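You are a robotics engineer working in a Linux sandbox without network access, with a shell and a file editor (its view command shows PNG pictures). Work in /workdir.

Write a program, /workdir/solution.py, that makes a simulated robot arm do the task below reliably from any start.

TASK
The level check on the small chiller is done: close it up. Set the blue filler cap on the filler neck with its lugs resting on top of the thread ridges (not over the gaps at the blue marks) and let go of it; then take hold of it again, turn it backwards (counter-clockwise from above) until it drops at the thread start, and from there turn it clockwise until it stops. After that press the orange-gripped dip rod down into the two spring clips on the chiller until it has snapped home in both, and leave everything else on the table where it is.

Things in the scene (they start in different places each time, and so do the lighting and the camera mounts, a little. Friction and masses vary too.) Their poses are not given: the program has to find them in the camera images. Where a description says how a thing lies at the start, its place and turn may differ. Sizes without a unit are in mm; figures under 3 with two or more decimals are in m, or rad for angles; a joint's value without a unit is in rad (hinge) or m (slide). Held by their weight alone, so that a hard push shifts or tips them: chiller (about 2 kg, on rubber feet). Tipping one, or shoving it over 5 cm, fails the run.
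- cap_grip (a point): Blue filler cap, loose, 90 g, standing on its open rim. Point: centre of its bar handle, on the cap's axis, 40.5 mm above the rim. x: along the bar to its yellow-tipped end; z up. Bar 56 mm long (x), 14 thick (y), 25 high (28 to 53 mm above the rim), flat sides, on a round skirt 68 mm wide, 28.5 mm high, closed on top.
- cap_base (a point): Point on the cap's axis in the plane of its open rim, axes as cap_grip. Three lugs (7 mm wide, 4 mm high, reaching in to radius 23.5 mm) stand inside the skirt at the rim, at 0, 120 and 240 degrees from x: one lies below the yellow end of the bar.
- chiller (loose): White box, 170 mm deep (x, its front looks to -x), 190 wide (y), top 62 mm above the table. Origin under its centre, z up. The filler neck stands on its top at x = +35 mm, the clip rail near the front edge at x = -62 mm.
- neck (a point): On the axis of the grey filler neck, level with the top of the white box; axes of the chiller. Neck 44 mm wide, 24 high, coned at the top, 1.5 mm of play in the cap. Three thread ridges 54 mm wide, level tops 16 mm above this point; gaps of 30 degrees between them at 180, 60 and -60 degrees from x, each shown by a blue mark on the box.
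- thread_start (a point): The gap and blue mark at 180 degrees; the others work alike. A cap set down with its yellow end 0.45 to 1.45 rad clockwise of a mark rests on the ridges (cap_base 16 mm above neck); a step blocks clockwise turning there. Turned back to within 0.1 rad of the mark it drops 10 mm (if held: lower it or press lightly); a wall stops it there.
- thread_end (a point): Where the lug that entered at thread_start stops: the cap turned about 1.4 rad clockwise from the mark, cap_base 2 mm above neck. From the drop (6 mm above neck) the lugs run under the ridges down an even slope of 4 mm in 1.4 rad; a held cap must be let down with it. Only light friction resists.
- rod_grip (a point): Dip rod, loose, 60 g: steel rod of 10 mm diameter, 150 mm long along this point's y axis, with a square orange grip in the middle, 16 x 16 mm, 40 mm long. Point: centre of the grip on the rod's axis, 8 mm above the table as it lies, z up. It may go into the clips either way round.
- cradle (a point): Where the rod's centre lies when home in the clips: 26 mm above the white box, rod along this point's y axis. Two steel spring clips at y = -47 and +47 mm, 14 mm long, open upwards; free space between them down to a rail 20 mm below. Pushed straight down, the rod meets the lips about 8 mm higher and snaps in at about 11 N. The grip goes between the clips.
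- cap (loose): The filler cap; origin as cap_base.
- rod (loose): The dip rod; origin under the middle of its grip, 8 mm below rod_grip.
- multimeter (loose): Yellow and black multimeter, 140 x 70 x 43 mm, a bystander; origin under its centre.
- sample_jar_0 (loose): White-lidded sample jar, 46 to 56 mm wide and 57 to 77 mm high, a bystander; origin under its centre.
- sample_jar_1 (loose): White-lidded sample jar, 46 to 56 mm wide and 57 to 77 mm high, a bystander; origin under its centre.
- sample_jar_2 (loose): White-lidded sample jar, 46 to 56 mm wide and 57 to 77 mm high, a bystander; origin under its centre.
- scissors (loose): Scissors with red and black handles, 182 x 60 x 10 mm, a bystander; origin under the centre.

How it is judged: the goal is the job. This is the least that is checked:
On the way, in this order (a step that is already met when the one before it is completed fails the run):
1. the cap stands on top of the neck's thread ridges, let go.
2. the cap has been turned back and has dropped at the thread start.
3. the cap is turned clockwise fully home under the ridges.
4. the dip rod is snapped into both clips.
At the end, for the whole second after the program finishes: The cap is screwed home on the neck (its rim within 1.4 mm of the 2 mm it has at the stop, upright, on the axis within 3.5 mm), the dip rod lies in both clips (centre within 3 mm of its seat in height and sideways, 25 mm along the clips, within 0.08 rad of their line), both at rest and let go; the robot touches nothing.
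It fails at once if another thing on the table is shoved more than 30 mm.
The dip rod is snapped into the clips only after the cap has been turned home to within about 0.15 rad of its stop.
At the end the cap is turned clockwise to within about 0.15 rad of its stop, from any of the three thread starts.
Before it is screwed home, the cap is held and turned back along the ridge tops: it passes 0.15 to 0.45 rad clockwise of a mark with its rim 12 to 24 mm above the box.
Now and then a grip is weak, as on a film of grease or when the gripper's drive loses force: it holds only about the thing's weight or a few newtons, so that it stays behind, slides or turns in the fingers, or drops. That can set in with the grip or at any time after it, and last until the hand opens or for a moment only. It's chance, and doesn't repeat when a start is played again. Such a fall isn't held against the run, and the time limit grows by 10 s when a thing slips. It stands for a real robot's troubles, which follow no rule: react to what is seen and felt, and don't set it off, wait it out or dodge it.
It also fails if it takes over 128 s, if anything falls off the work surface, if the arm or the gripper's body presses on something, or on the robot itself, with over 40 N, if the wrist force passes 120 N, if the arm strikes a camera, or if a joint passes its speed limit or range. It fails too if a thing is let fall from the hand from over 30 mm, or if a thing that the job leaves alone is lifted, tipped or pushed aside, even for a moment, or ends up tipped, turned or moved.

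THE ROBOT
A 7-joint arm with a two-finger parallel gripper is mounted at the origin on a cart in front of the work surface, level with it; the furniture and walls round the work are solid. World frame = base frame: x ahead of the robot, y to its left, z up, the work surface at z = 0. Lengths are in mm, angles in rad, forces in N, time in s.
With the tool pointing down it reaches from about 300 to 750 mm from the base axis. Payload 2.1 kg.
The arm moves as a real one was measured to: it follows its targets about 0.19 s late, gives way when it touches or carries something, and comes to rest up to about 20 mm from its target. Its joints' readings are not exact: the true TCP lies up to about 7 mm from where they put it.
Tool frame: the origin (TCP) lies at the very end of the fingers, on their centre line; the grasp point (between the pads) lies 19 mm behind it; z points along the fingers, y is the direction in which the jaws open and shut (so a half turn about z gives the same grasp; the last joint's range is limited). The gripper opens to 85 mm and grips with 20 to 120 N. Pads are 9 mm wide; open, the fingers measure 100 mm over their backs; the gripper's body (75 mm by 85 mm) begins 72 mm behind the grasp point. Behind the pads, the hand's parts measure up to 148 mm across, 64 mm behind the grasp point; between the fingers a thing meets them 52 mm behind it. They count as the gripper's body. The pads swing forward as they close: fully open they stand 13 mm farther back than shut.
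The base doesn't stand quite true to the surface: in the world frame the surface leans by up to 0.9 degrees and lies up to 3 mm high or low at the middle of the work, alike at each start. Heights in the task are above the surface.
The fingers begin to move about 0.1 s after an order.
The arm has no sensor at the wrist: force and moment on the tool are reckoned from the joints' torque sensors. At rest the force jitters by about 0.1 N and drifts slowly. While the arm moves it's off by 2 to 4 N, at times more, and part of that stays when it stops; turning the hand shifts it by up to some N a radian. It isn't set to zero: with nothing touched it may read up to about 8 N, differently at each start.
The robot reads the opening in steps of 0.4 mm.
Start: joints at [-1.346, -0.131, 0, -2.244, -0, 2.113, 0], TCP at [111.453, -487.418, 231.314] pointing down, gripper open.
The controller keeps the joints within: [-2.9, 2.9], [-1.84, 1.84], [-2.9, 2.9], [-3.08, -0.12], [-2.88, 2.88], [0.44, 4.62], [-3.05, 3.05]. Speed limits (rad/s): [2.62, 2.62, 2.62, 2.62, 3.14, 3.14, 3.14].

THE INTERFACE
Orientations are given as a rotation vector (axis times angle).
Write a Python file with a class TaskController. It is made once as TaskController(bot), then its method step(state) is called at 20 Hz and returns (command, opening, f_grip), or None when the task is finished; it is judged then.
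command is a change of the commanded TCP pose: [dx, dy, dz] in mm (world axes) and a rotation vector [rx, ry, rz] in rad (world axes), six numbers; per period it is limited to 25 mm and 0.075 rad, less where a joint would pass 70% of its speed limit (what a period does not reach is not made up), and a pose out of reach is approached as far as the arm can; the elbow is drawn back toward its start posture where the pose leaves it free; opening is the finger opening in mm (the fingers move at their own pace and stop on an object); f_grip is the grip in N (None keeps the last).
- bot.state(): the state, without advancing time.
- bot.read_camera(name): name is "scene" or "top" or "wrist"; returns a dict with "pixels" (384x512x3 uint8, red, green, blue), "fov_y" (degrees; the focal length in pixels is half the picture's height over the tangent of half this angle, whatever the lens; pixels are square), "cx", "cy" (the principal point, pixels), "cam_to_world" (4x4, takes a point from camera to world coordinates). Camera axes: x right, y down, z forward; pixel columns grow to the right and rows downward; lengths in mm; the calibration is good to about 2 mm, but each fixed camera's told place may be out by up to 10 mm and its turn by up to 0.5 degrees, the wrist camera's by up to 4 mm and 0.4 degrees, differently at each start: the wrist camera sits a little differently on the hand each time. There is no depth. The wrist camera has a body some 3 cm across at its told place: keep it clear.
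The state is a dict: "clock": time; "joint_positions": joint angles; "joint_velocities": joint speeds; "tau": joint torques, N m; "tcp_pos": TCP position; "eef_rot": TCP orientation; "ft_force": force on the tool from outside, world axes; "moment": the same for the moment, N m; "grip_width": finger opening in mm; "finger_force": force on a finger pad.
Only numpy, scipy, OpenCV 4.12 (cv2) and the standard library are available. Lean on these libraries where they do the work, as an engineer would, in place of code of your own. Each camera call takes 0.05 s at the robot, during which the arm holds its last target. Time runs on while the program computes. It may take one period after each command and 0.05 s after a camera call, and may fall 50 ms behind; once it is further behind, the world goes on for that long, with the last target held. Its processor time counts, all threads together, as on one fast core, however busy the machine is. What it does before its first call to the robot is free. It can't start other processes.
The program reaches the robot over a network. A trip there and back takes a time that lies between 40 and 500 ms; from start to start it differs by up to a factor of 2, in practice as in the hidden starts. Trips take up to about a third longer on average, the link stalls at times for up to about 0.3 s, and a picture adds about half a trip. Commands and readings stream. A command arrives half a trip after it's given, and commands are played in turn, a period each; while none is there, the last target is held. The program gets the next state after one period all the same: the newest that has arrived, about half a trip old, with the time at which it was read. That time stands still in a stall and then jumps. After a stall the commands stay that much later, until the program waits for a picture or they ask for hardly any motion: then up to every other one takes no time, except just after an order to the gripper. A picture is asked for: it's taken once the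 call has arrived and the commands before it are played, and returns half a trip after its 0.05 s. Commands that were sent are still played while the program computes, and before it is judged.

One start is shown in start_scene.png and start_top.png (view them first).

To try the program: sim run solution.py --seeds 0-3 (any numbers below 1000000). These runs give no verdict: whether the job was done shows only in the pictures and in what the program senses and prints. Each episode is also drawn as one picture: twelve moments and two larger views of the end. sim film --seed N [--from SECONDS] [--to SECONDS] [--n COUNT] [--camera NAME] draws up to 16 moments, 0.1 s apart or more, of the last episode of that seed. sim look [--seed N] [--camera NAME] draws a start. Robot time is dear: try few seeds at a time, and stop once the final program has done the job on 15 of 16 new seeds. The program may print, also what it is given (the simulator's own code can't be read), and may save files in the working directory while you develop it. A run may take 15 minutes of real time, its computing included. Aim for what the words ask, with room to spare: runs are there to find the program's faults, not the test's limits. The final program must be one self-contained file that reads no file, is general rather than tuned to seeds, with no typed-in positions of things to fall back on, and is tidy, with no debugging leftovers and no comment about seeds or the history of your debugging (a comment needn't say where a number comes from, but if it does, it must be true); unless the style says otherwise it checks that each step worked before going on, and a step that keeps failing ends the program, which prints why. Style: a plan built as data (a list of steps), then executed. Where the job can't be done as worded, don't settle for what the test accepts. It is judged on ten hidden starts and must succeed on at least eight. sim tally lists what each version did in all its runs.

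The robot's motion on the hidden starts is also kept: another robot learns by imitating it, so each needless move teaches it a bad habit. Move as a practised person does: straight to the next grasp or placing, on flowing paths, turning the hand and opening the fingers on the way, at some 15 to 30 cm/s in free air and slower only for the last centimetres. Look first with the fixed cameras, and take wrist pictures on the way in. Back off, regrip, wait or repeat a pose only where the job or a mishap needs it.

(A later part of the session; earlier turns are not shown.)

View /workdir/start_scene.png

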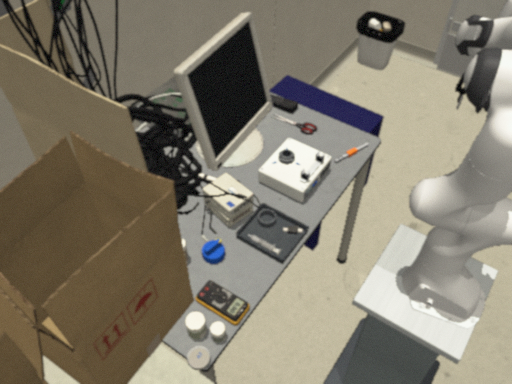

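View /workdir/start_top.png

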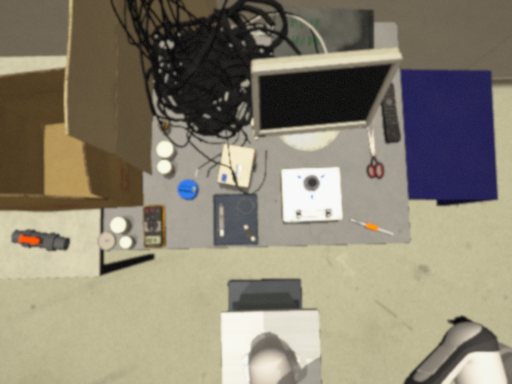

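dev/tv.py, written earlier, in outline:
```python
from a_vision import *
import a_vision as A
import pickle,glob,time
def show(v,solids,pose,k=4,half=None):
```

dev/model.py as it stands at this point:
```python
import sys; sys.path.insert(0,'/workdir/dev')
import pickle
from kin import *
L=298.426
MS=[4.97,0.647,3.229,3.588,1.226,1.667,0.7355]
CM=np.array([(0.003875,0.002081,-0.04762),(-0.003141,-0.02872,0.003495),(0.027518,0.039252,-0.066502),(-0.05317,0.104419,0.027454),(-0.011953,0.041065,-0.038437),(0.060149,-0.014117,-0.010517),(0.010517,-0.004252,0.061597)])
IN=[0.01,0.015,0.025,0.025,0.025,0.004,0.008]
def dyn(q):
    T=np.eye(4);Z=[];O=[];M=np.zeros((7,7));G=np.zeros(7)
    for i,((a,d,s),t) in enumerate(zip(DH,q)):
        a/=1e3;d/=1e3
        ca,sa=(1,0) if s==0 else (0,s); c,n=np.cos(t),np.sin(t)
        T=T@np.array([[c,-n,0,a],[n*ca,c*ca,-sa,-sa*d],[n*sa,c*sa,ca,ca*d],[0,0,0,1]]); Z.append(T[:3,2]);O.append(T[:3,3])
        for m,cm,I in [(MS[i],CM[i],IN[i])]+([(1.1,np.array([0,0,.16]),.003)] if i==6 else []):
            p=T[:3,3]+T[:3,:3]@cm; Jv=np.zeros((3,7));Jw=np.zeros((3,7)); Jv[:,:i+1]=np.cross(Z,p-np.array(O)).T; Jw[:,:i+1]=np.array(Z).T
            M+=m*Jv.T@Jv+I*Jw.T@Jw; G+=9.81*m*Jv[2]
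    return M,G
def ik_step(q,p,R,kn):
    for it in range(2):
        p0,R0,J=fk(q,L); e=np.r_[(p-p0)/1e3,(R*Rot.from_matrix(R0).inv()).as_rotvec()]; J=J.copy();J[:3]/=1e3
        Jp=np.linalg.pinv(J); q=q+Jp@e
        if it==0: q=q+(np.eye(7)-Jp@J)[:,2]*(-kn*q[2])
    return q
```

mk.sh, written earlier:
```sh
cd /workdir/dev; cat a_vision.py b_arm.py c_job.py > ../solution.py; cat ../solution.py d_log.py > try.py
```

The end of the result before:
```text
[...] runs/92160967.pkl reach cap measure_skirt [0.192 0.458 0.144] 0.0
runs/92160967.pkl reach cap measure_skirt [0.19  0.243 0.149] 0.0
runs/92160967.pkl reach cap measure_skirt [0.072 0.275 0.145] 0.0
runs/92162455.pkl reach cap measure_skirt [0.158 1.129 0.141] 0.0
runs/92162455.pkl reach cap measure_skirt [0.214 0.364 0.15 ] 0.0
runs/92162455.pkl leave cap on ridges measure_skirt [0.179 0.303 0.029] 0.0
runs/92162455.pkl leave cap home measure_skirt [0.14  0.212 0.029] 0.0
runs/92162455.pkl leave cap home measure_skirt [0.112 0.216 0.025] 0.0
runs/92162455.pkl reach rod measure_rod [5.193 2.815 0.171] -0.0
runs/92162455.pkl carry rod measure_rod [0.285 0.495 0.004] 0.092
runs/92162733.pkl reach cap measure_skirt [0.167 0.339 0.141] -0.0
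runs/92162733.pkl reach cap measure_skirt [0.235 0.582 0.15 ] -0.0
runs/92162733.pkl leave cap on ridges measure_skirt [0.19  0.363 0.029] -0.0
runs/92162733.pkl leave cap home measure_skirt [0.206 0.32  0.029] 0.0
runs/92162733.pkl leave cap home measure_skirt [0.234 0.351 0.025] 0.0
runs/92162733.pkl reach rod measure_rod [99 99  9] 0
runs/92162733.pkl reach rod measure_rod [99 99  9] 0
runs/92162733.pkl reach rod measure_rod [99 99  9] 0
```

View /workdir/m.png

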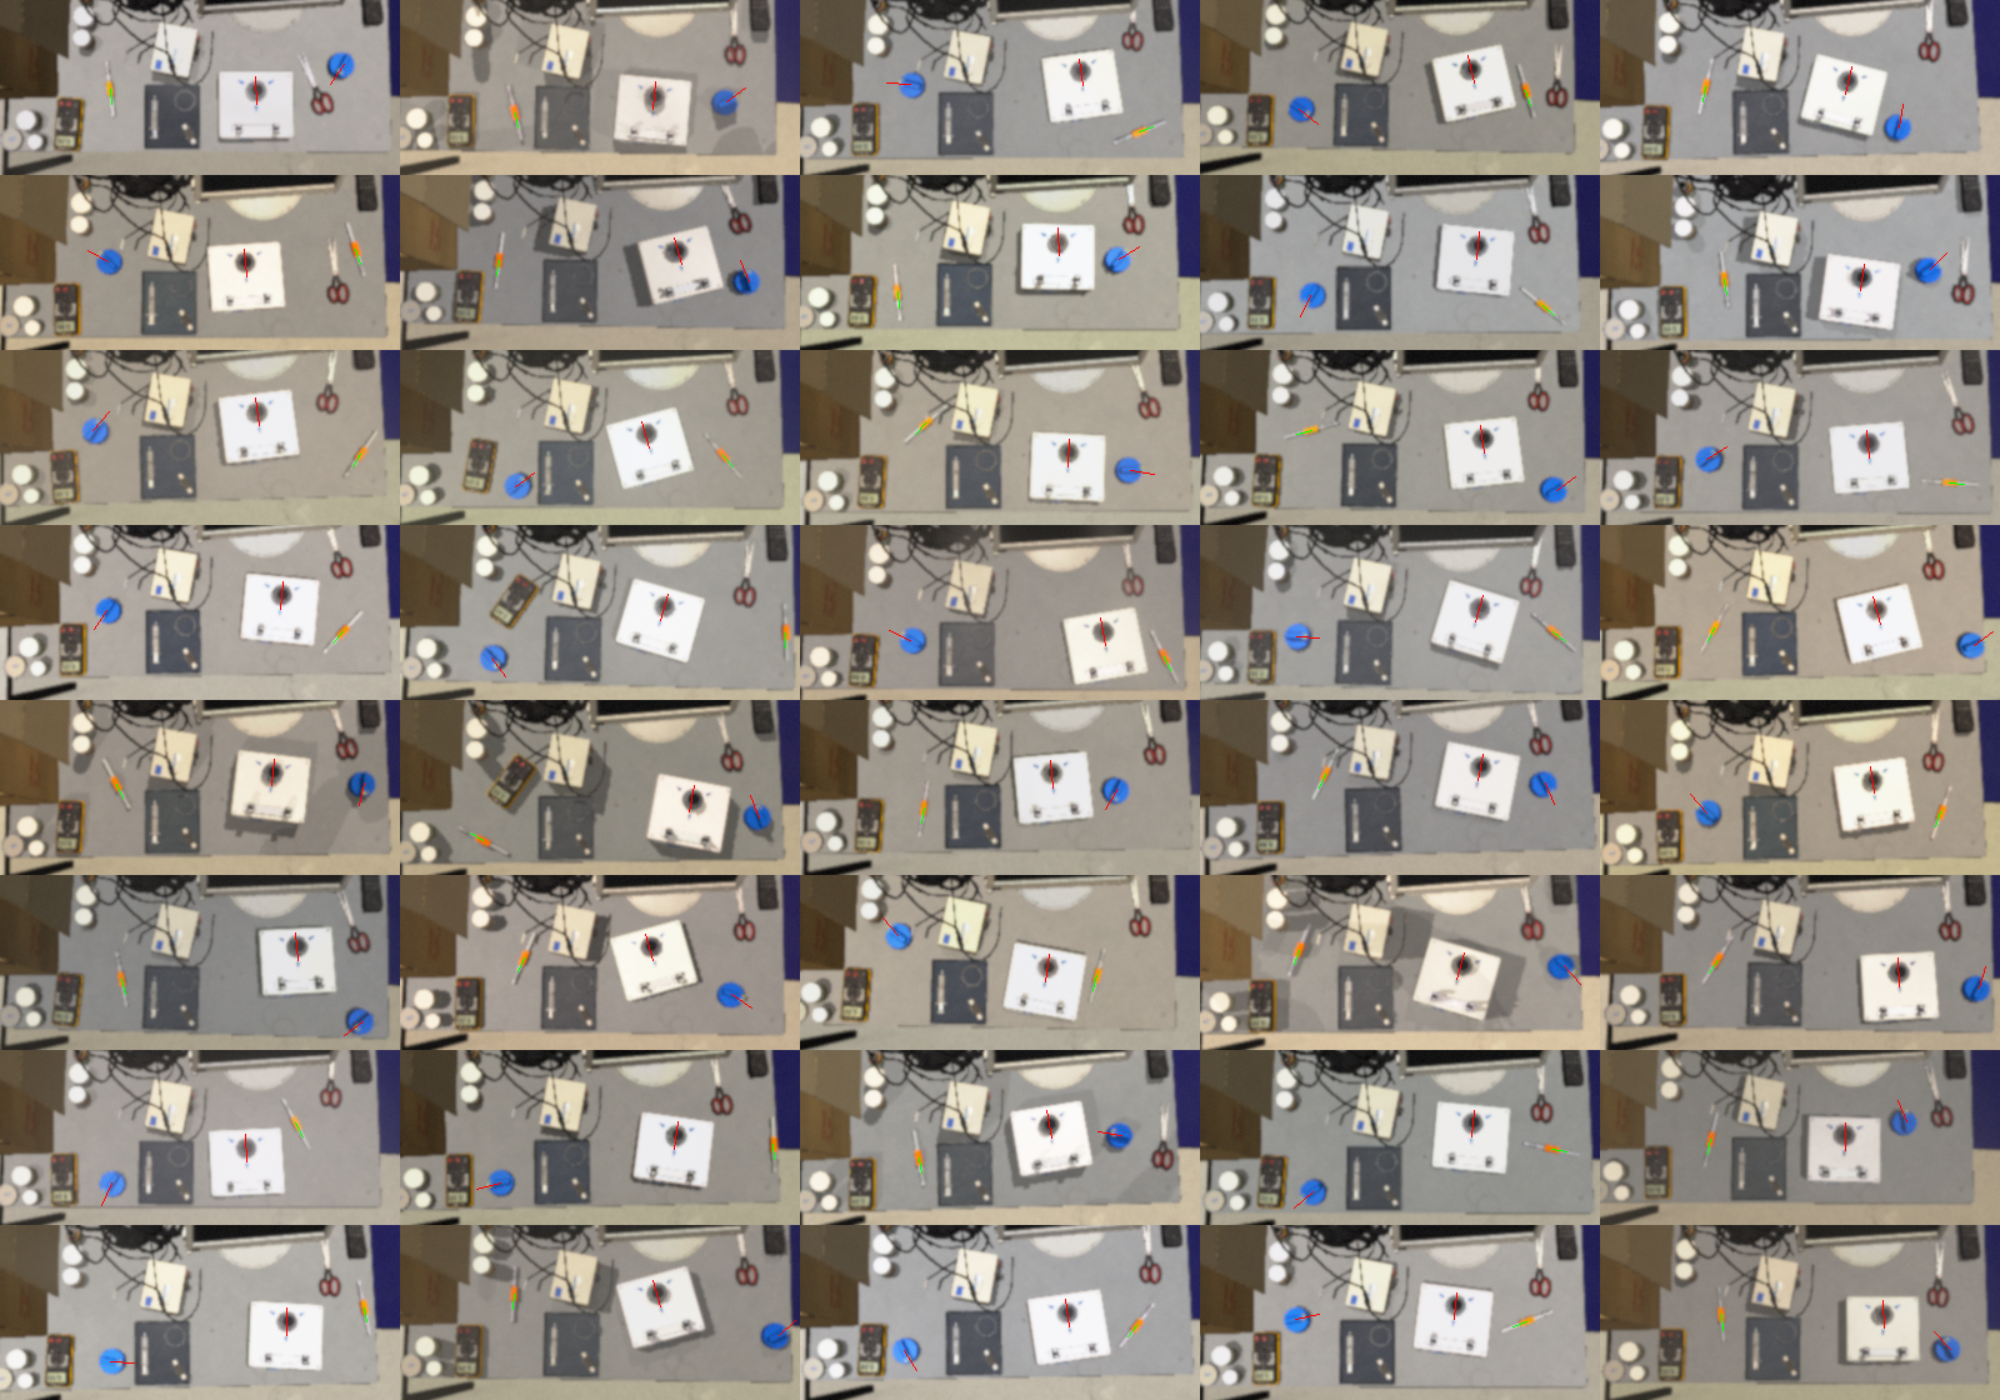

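```bash
cd /workdir/dev; cat > s4.py <<'E'
from tv import *
ps=[pickle.load(open(f,'rb')) for f in sorted(glob.glob('p0_*.pkl'))]
ids=list(range(1,9))+list(range(11,27))+list(range(31,71));out=[];T=[]
for seed,i in enumerate(ids):
    d=dict(ps[0]['top']);d['pixels']=cv2.imread(f'../pics/look_{i}.png')[...,::-1].copy();v=View(d)
    c=spot_cap(v,[0.]);r=spot_rod(v,[0.]);b=spot_chiller(v)
    def room(P):
        for w in range(20,120):
            q=b.local(P.world(box_corners((-14,0,14),(-w,w),(0,))))
            if np.any(np.all(np.abs(q[:,:2])<BOX_HALF,1)):return w
        return 120
    out.append((room(r),room(c),seed,r.p[:2].round(),round(r.yaw,2),c.p[:2].round()))
print(*sorted(out,key=lambda o:o[0])[:8],sep='\n');print();print(*sorted(out,key=lambda o:o[1])[:3],sep='\n');print();print(*sorted([o for o in out if o[3][1]>0],key=lambda o:np.hypot(*(o[3]-[600,130])))[:5],sep='\n')
E
python3 s4.py
```

```text
(41, 120, 27, array([ 500., -310.]), np.float64(-2.91), array([462., 280.]))
(41, 120, 51, array([ 475., -233.]), np.float64(2.86), array([587., 283.]))
(50, 120, 54, array([ 548., -231.]), np.float64(-2.66), array([400., 250.]))
(59, 120, 6, array([ 495., -392.]), np.float64(-3.1), array([572., 242.]))
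(60, 120, 20, array([ 471., -383.]), np.float64(2.96), array([466., 284.]))
(62, 120, 41, array([ 391., -407.]), np.float64(-2.71), array([446., 251.]))
(78, 120, 21, array([ 440., -331.]), np.float64(2.44), array([467., 280.]))
(83, 120, 11, array([ 391., -320.]), np.float64(3.14), array([360., 240.]))

(120, 60, 28, array([522., 270.]), np.float64(2.93), array([ 404., -227.]))
(120, 62, 30, array([525., 288.]), np.float64(3.01), array([ 455., -356.]))
(120, 62, 58, array([515., 257.]), np.float64(2.93), array([ 546., -250.]))

(120, 120, 36, array([555., 217.]), np.float64(2.31), array([ 422., -307.]))
(120, 82, 47, array([554., 219.]), np.float64(2.69), array([ 517., -349.]))
(120, 120, 0, array([522., 206.]), np.float64(2.98), array([ 549., -322.]))
(120, 63, 12, array([557., 236.]), np.float64(2.47), array([ 392., -248.]))
(120, 120, 50, array([531., 222.]), np.float64(2.73), array([ 424., -312.]))
```

```bash
cd /workdir/dev; sh mk.sh; cd ..; sim run dev/try.py --seeds 27,51,36; cd dev; python3 - <<'E'
import pickle,glob,os,numpy as np
np.set_printoptions(precision=1,suppress=True,linewidth=150)
for f in sorted(glob.glob('runs/*.pkl'),key=os.path.getmtime)[-3:]:
    log,pics=pickle.load(open(f,'rb'));k=[i for i,l in enumerate(log) if l['step']=='take rod'];F0=log[k[0]+2]['st']['ft_force'];print(f)
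    for l in log[k[-1]-6:k[-1]+28:2]:print('  ',round(l['st']['clock'],1),l['hand'][1]-log[k[-1]]['goal'][:3],l['st']['ft_force']-F0,round(l['st']['grip_width'],1),round(l['st']['finger_force'],1))
E
```

```text
seed 27: ran (38.03 s)
  peaks (forces smoothed over 0.04 s; joint_speed as a share of its limit): {'wrist_N': 25.17, 'joint_speed': 0.43}
  printed:
       carry cap in hand [ 3.599  0.042 33.054] -3.14
       set cap on ridges [ 0.38  15.945  0.795] F [0.786 1.045 5.608]
       leave cap on ridges [ 1.065 14.876  0.777]
       turn cap back [ 1.585  6.144 -0.049] F [-2.002  1.033  5.297]
       turn cap home [2.623 2.516 1.452] F [ 1.025 -2.618  3.26 ]
       leave cap home [1.459 1.362 1.383]
       carry rod in hand [ 0.58   0.    -6.599] 0.0
       press rod home [ 0.694  0.579 -1.094] [-3.956  1.589 19.008]
       leave rod home [ 0.022  0.537 -1.238]
    Done: the cap is home and the rod is in its clips.
    log /workdir/dev/runs/92166573.pkl lag 14.9
seed 51: ran (45.52 s)
  peaks (forces smoothed over 0.04 s; joint_speed as a share of its limit): {'wrist_N': 24.23, 'joint_speed': 0.42}
  printed:
       carry cap in hand [ 2.988  0.209 32.623] 0.0
       set cap on ridges [ 1.817 15.73   0.799] F [-1.567  0.411  5.928]
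       leave cap on ridges [ 2.084 14.908  0.791]
       turn cap back [ 0.202  5.404 -0.043] F [-1.181 -0.737  3.888]
       turn cap home [0.845 2.016 1.456] F [ 0.39  -1.302  2.085]
       leave cap home [0.886 0.962 1.404]
       carry rod in hand [ 2.588  0.    -5.009] 0.0
       press rod home [ 0.818 -0.123 -2.111] [0.025 0.792 3.274]
       leave rod home [-0.43  -0.124 -1.938]
    leave rod home: the rod has not snapped home
       press rod home [-0.611 -1.855  3.287] [-1.631 -2.883 12.141]
       leave rod home [-0.495  1.084 -1.9  ]
    leave rod home: the rod has not snapped home
       press rod home [-0.275 -1.771  0.482] [-4.74   0.498 18.947]
       leave rod home [-0.392  1.309 -1.339]
    Done: the cap is home and the rod is in its clips.
    log /workdir/dev/runs/92166728.pkl lag 16.4
seed 36: ran (33.28 s)
  peaks (forces smoothed over 0.04 s; joint_speed as a share of its limit): {'wrist_N': 29.72, 'joint_speed': 0.31}
  printed:
       carry cap in hand [ 0.524  0.013 34.205] 0.0
       set cap on ridges [ 0.919 14.975  0.8  ] F [-0.58   0.887  4.876]
       leave cap on ridges [ 1.237 15.052  0.792]
       turn cap back [ 1.435  6.991 -0.044] F [0.116 0.955 5.456]
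       turn cap home [2.434 3.676 1.457] F [ 0.21  -1.589  0.938]
       leave cap home [0.744 1.535 1.408]
       carry rod in hand [ 1.622  0.    -5.599] 0.0
       press rod home [ 0.257 -0.473 -2.265] [-1.608  0.923 17.969]
       leave rod home [-0.575 -0.212 -1.483]
    Done: the cap is home and the rod is in its clips.
    log /workdir/dev/runs/92166542.pkl lag 12.1
seed 27 drawn, picture: /workdir/pics/film_20_27.png
seed 36 drawn, picture: /workdir/pics/film_20_36.png
seed 51 drawn, picture: /workdir/pics/film_20_51.png
3 run
runs/92166542.pkl
   23.5 [-4.  -1.   4.2] [ 1.4  0.3 -1.6] 35.1 0.0
   23.6 [-2.5 -1.   3.8] [ 0.8  1.3 -1.8] 35.1 0.0
   23.7 [-1.8 -1.   2.5] [ 0.6  1.3 -1.5] 35.1 0.0
   23.8 [-1.7 -1.1  0.6] [1.  1.9 0.1] 35.1 0.0
   23.9 [-1.8 -1.5 -1.5] [-1.1  2.  -1. ] 33.5 0.0
   24.0 [ 0.3 -0.6 -1.3] [-0.3 -0.1  0.4] 15.6 8.6
   24.0 [ 1.1 -0.4 -0.8] [-0.5  1.5 -2.1] 11.7 80.8
   24.1 [ 1.1 -0.6 -0.9] [-1.3  0.1 -0.9] 11.7 81.0
   24.3 [ 1.1 -0.6 -0.9] [-0.9  0.5 -0.4] 11.7 81.1
   24.4 [ 1.3 -0.7 -0.8] [-2.2 -0.3 -2.1] 11.7 80.9
   24.5 [ 2.4 -0.9  0.6] [-0.6  0.  -3.1] 11.7 80.9
   24.6 [ 2.5 -1.2  5.5] [-1.4  0.2 -3.1] 11.7 80.9
   24.7 [ 2.4 -1.3 16. ] [-1.   0.6 -4.2] 11.7 80.9
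   24.8 [ 2.7 -1.  38.4] [-1.   1.9 -4.2] 11.7 80.9
   24.9 [ 3.9 -0.5 60. ] [ 1.7  2.  -2.9] 11.7 80.9
   25.0 [ 5.2 -1.1 91. ] [ 0.8  2.3 -3.4] 11.7 80.9
   25.0 [  4.9  -3.2 104.9] [ 1.4  2.3 -1.6] 11.7 80.9
runs/92166573.pkl
   27.9 [-0.5  4.4 11.6] [ 4.1  0.9 -0.9] 35.1 0.0
   28.0 [-0.9  4.6  6.3] [ 0.8  0.2 -0.2] 35.1 0.0
   28.1 [-1.1  4.5  3.9] [ 2.7 -0.7 -0.7] 35.1 0.0
   28.2 [-1.2  4.4  2.8] [ 3.   0.  -0.4] 35.1 0.0
   28.3 [-1.3  4.3  1.5] [ 2.9 -0.8 -0.4] 35.1 0.0
   28.3 [-1.4  4.3  0.3] [ 2.7  0.3 -2.1] 35.1 0.0
   28.5 [-1.2  4.  -1.9] [ 3.1 -0.8 -0.2] 26.5 0.0
   28.5 [-0.6  3.3 -2.3] [-0.2  2.6  8.5] 15.2 9.1
   28.7 [ 0.6  2.4 -1.7] [ 3.9  1.3 -0.2] 11.7 80.8
   28.8 [ 0.6  2.3 -1.8] [ 3.8  0.5 -0.1] 11.7 81.0
   28.9 [ 0.7  2.3 -1.8] [ 3.1 -0.  -1.2] 11.7 80.9
   28.9 [ 0.9  1.9 -1.5] [ 2.7  0.5 -2. ] 11.7 80.9
   29.1 [ 1.7 -0.4  2. ] [ 3.4  0.2 -2.7] 11.7 80.9
   29.2 [ 2.1 -2.5 11.1] [ 1.2  1.2 -3.1] 11.7 80.9
   29.2 [ 2.6 -3.4 19.1] [ 2.1 -0.1 -2. ] 11.7 80.9
   29.4 [ 3.9 -4.4 48.5] [ 2.8 -0.4 -1.9] 11.7 80.9
   29.4 [ 4.2 -4.6 61.7] [ 1.2 -0.3 -2.2] 11.7 80.9
runs/92166728.pkl
   27.5 [-3.8  0.8 15.1] [ 0.3  0.5 -0.4] 35.1 0.0
   27.6 [-4.   1.8  9.1] [-1.   0.1  1. ] 35.1 0.0
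   27.7 [-4.   2.6  5.3] [-0.9  1.2  0.1] 35.1 0.0
   27.8 [-3.5  2.6  4.5] [-0.4  0.7  0.6] 35.1 0.0
   27.9 [-2.4  2.4  3.4] [0.5 1.3 0.8] 35.1 0.0
   28.0 [-1.6  2.2  2. ] [-2.   0.9  2.4] 35.1 0.0
   28.1 [-1.   2.2 -0.2] [-0.3  0.9  0. ] 31.6 0.0
   28.1 [-0.8  2.2 -1. ] [-1.8  0.1 -1.4] 24.2 0.0
   28.2 [ 0.4  1.7 -0.9] [-0.5  0.3  0.3] 11.7 80.7
   28.4 [ 0.9  1.7 -0.8] [-1.5  0.3 -0.3] 11.7 80.6
   28.5 [ 0.8  2.  -1.1] [-0.3 -0.4  1.4] 11.7 80.8
   28.6 [ 1.3  1.9 -0.9] [-0.7 -0.4  0.6] 11.7 80.7
   28.7 [2.7 1.3 1. ] [-0.2  1.5 -2.6] 11.7 80.7
   28.8 [3.6 0.4 7.6] [-0.4  1.4 -1. ] 11.7 80.7
   28.9 [ 4.6 -0.5 20.1] [-0.   1.7 -2.2] 11.7 80.8
   29.0 [ 5.5 -1.2 37.6] [-2.4  1.8 -2.7] 11.7 80.8
   29.1 [ 6.3 -1.4 62.5] [-0.9  0.4 -1.3] 11.7 80.8
```

```bash
cd /workdir/dev; python3 pl.py 92166728 30 46 | head -1
```

View /workdir/m.png

```text
0.0 reach cap | 5.8 take cap | 8.4 carry cap | 12.0 set cap on ridges | 14.1 leave cap on ridges | 14.5 retake cap | 16.2 turn cap back | 19.1 turn cap home | 22.4 leave cap home | 22.9 reach rod | 25.1 take rod | 27.9 carry rod | 31.1 press rod home | 33.9 leave rod home | 34.4 retake rod | 36.1 press rod home | 37.8 leave rod home | 38.1 retake rod | 39.9 press rod home | 41.5 leave rod home | 42.0 withdraw |
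```

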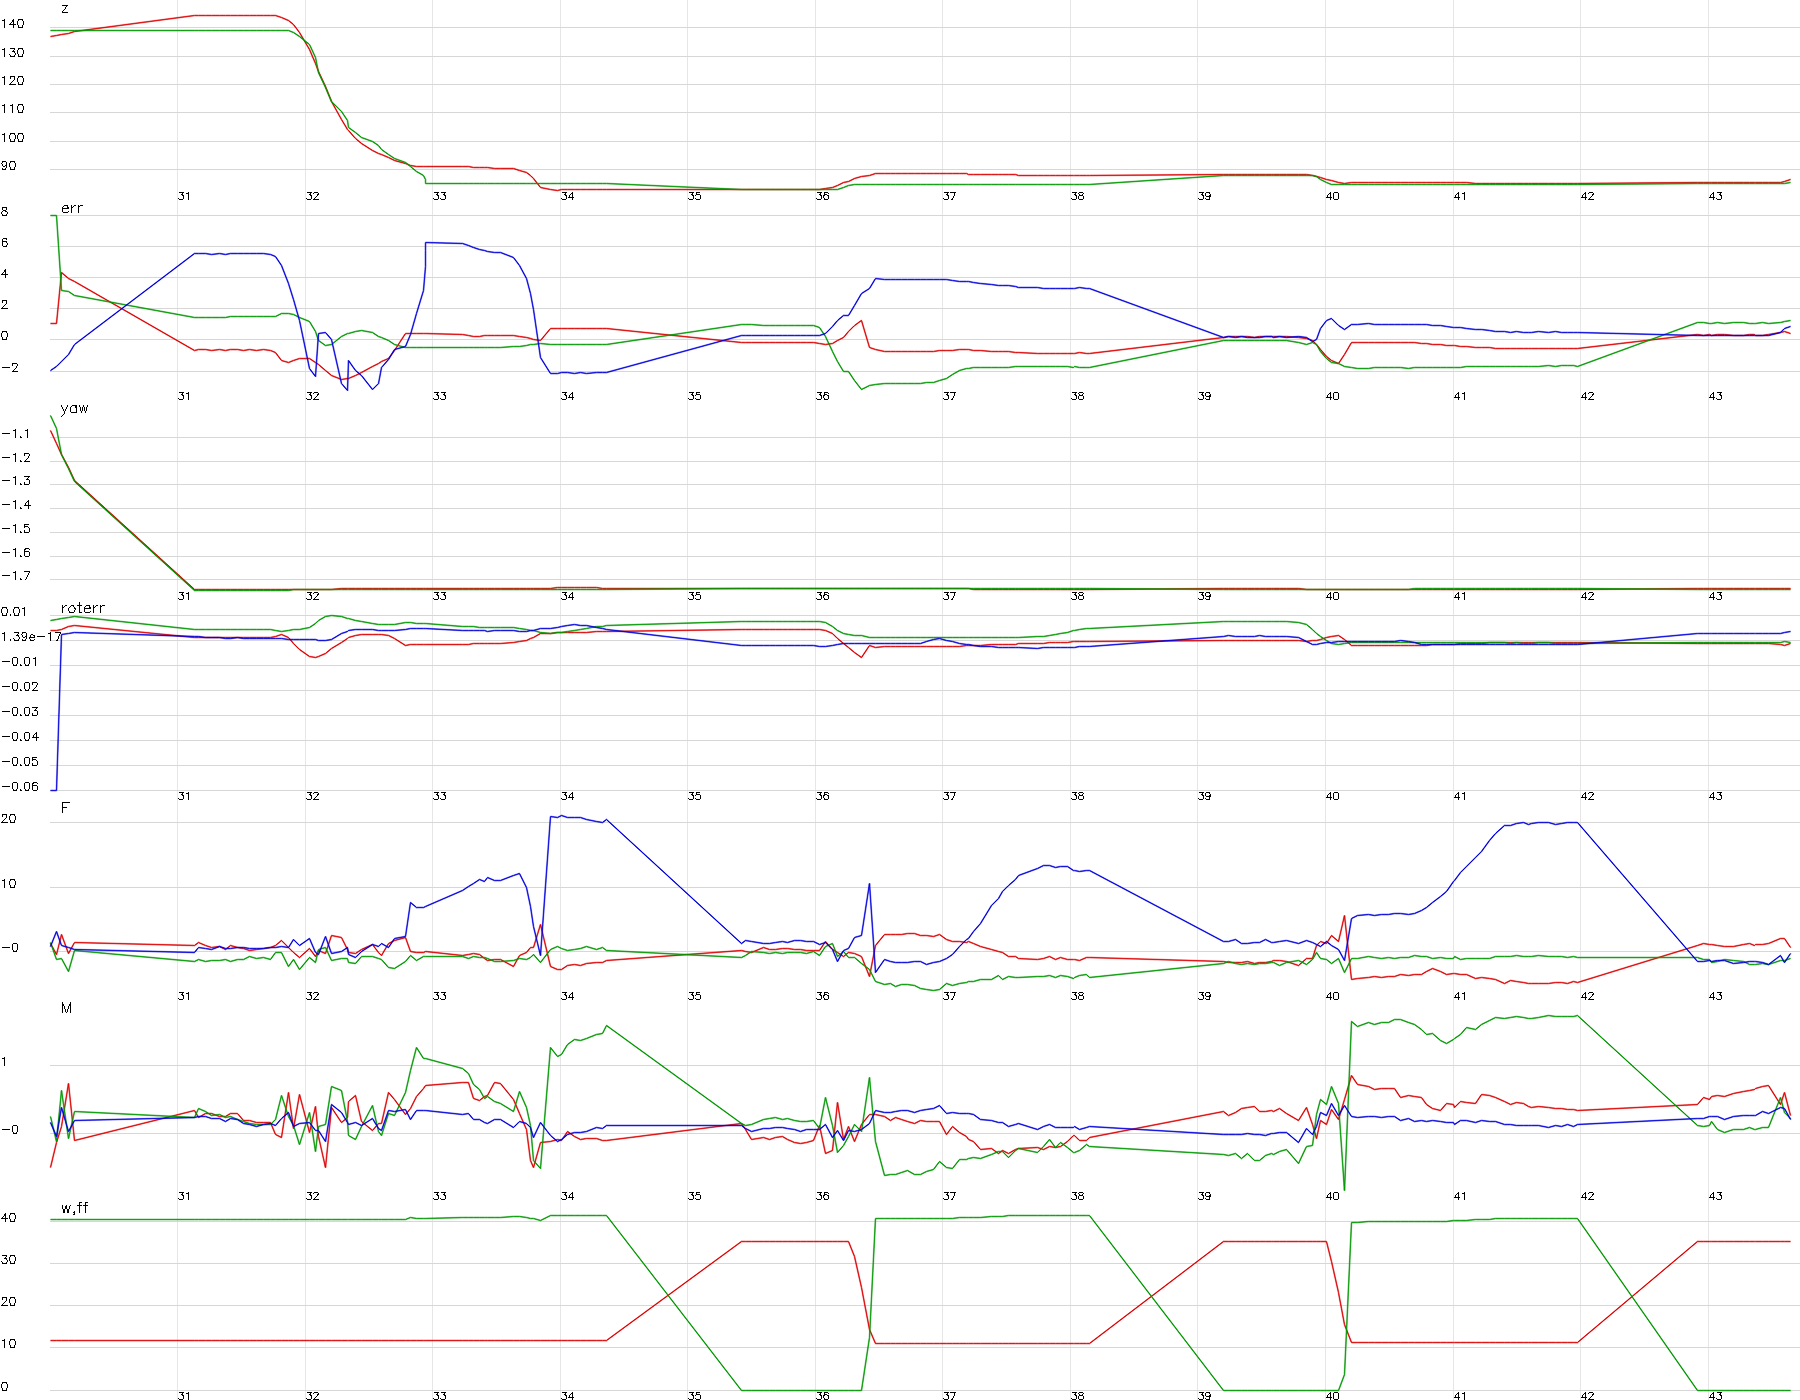

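```bash
cd /workdir/dev; cat > fit4.py <<'E'
from model import *
import glob,os
np.set_printoptions(precision=3,suppress=True,linewidth=160)
segs=[];N=44
for f in sorted(glob.glob('runs/*.pkl'),key=os.path.getmtime)[2:]:
    log,pics=pickle.load(open(f,'rb'))
    q=Q0.copy();QD=[]
    for l in log: q=ik_step(q,l['cmd'][1],Rotation.from_matrix(l['cmd'][0]) if 0 else Rot.from_matrix(l['cmd'][0]),.034);QD.append(q)
    QD=np.array(QD);t=np.array([l['st']['clock'] for l in log]);Q=np.array([l['st']['joint_positions'] for l in log]);F=np.array([l['st']['ft_force'] for l in log]);W=np.array([l['st']['grip_width'] for l in log])
    for p in pics[2:]:
        a=p['k']+1
        if a+20>len(log) or p['name']!='wrist':continue
        b=min(a+(N if True else 0),len(log));nxt=[x['k'] for x in pics if x['k']>=a];b=min([b]+nxt)
        bad=np.nonzero((np.abs(F[a:b,2]-F[a,2])>4.5)|((W[a:b]<W[a]-5)&(W[a:b]<30)))[0]
        if len(bad):b=a+bad[0]
        if b-a<20:continue
        k=np.arange(b-a)*.05
        if np.abs(t[a:b]-t[a]-k).max()>.1:continue
        segs.append(dict(t=t[a:b]-t[a],Q=Q[a:b],QD=np.vstack([QD[a-2:b]]),load=.75*(W[a]<20),d0=log[a]['lag']*.05-.17,step=p['step']))
S=len(segs);print(S)
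dt=.0125;T=np.arange(0,N*.05,dt);L_=298.426
Qi=np.array([[np.interp(T,s['t'],s['Q'][:,i]) for i in range(7)] for s in segs]).transpose(2,0,1)
mask=np.array([T<=s['t'][-1] for s in segs]).T
Js=np.array([[fk(q,L_)[2] for q in Qs] for Qs in Qi[::4]]);Js[:,:,:3]/=1e3
MG=[[dyn(q) for q in Qs] for Qs in Qi[::4]];Ms=np.array([[m[0] for m in r] for r in MG]);Gs=np.array([[m[1] for m in r] for r in MG])
load=np.array([s['load'] for s in segs])
x0=dict(kq=[1.377],kx=[.447],kr=[1.753],dq=[1.41],dx=[1.36],dr=[1.99],arm=[.085],ms=[1.61],f=[.68,1.33,.72,.92,1.48,1.38,.77],b=[-.05,-4.37,.5,2.6,.04,.41,.13],pay=[-.37])
names=list(x0);sz=np.cumsum([0]+[len(x0[n]) for n in names]);X=np.concatenate([x0[n] for n in names]);X0=X.copy();d=np.array([s['d0'] for s in segs])
Kq=np.array([40,30,50,25,35,25,10.]);Dq=np.array([4,6,5,5,3,2,1.])
def sim(X,d):
    B=len(X);P={n:X[:,None,sz[i]:sz[i+1]] for i,n in enumerate(names)}
    u,inv=np.unique(d,axis=0,return_inverse=True)
    qd=np.array([[[np.interp(T,(np.arange(len(s['QD']))-2)*.05+dd[j],s['QD'][:,i]) for i in range(7)] for j,s in enumerate(segs)] for dd in u]).transpose(3,0,1,2)[:,inv.ravel()]
    q=np.tile(Qi[0],(B,1,1));v=0*q;fr=0*q;out=[];mv=lambda A,x:(A@x[...,None])[...,0];e=lambda n:P[n][...,None]
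    for k in range(len(T)):
        if k%4==0:
            J=Js[k//4];A=J[:,:3].transpose(0,2,1)@J[:,:3];R=J[:,3:].transpose(0,2,1)@J[:,3:]
            K=e('kq')*np.diag(Kq)+e('kx')*1000*A+e('kr')*15*R;D=e('dq')*np.diag(Dq)+e('dx')*37*A+e('dr')*2*R
            M=e('ms')*Ms[k//4]+e('arm')*np.eye(7);W=np.linalg.inv(M+dt*D)
            out.append(np.concatenate([mv(J,q-Qi[k])*[1000,1000,1000,120,120,120]],-1)*mask[k][:,None])
        tau=mv(K,qd[k]-q)-P['b']-(P['pay']*10+load[:,None])*J[:,2]
        v=mv(W,mv(M,v)+dt*(tau+fr))
        for it in range(2):
          for i in range(7):
            n=np.clip(fr[...,i]-v[...,i]/W[...,i,i]/dt,-P['f'][...,i],P['f'][...,i]);v=v+W[...,i]*((n-fr[...,i])*dt)[...,None];fr[...,i]=n
        q=q+dt*v
    return np.array(out).transpose(1,2,0,3)
V=np.gradient(Qi,dt,axis=0)[::4];w=(1/(1+np.linalg.norm((Js@V[...,None])[...,0]*[1000,1000,1000,120,120,120],axis=-1)/60)).T[...,None]
rob=lambda r:np.sign(r)*np.sqrt(np.log1p((r*w)**2))
for it in range(7):
    ds=np.array([d+x for x in np.linspace(-.09,.09,13)/(1+it)]);c=(rob(sim(np.tile(X,(13,1)),ds))**2).sum((2,3));d=ds[c.argmin(0),np.arange(S)]
    h=.02;r=sim(np.vstack([X,X+h*np.eye(len(X))]),np.tile(d,(len(X)+1,1)));r0=r[0];r=rob(r).reshape(len(r),-1);Jr=(r[1:]-r[0]).T/h
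    print(it,np.sqrt(((r0*w)**2).sum((0,1))/(w[...,0]**2*mask[::4].T).sum()))
    C=np.array([X-np.linalg.solve(Jr.T@Jr+(l+20)*np.eye(len(X)),Jr.T@r[0]+20*(X-X0)) for l in (1,100,1e3,1e4,1e5)]);C[:,:sz[9]]=np.maximum(C[:,:sz[9]],.01)
    X=C[(rob(sim(C,np.tile(d,(5,1))))**2).sum((1,2,3)).argmin()]
for i,n in enumerate(names):print(n,X[sz[i]:sz[i+1]])
E
time python3 fit4.py
```

```text
69
0 [0.912 1.475 1.072 0.409 0.302 0.319]
1 [0.754 1.233 0.839 0.338 0.23  0.27 ]
2 [0.698 1.137 0.772 0.317 0.222 0.258]
3 [0.684 1.09  0.756 0.312 0.226 0.26 ]
4 [0.687 1.075 0.75  0.313 0.228 0.257]
5 [0.69  1.071 0.745 0.314 0.229 0.258]
6 [0.691 1.07  0.746 0.314 0.23  0.258]
kq [1.747]
kx [0.576]
kr [1.314]
dq [2.052]
dx [1.642]
dr [1.519]
arm [0.082]
ms [1.9]
f [1.508 1.5   1.775 1.728 1.527 2.025 0.68 ]
b [-0.393 -3.722  0.942  2.31   0.162  0.073  0.111]
pay [-0.137]

real	0m8.175s
user	0m8.606s
sys	0m0.100s
```

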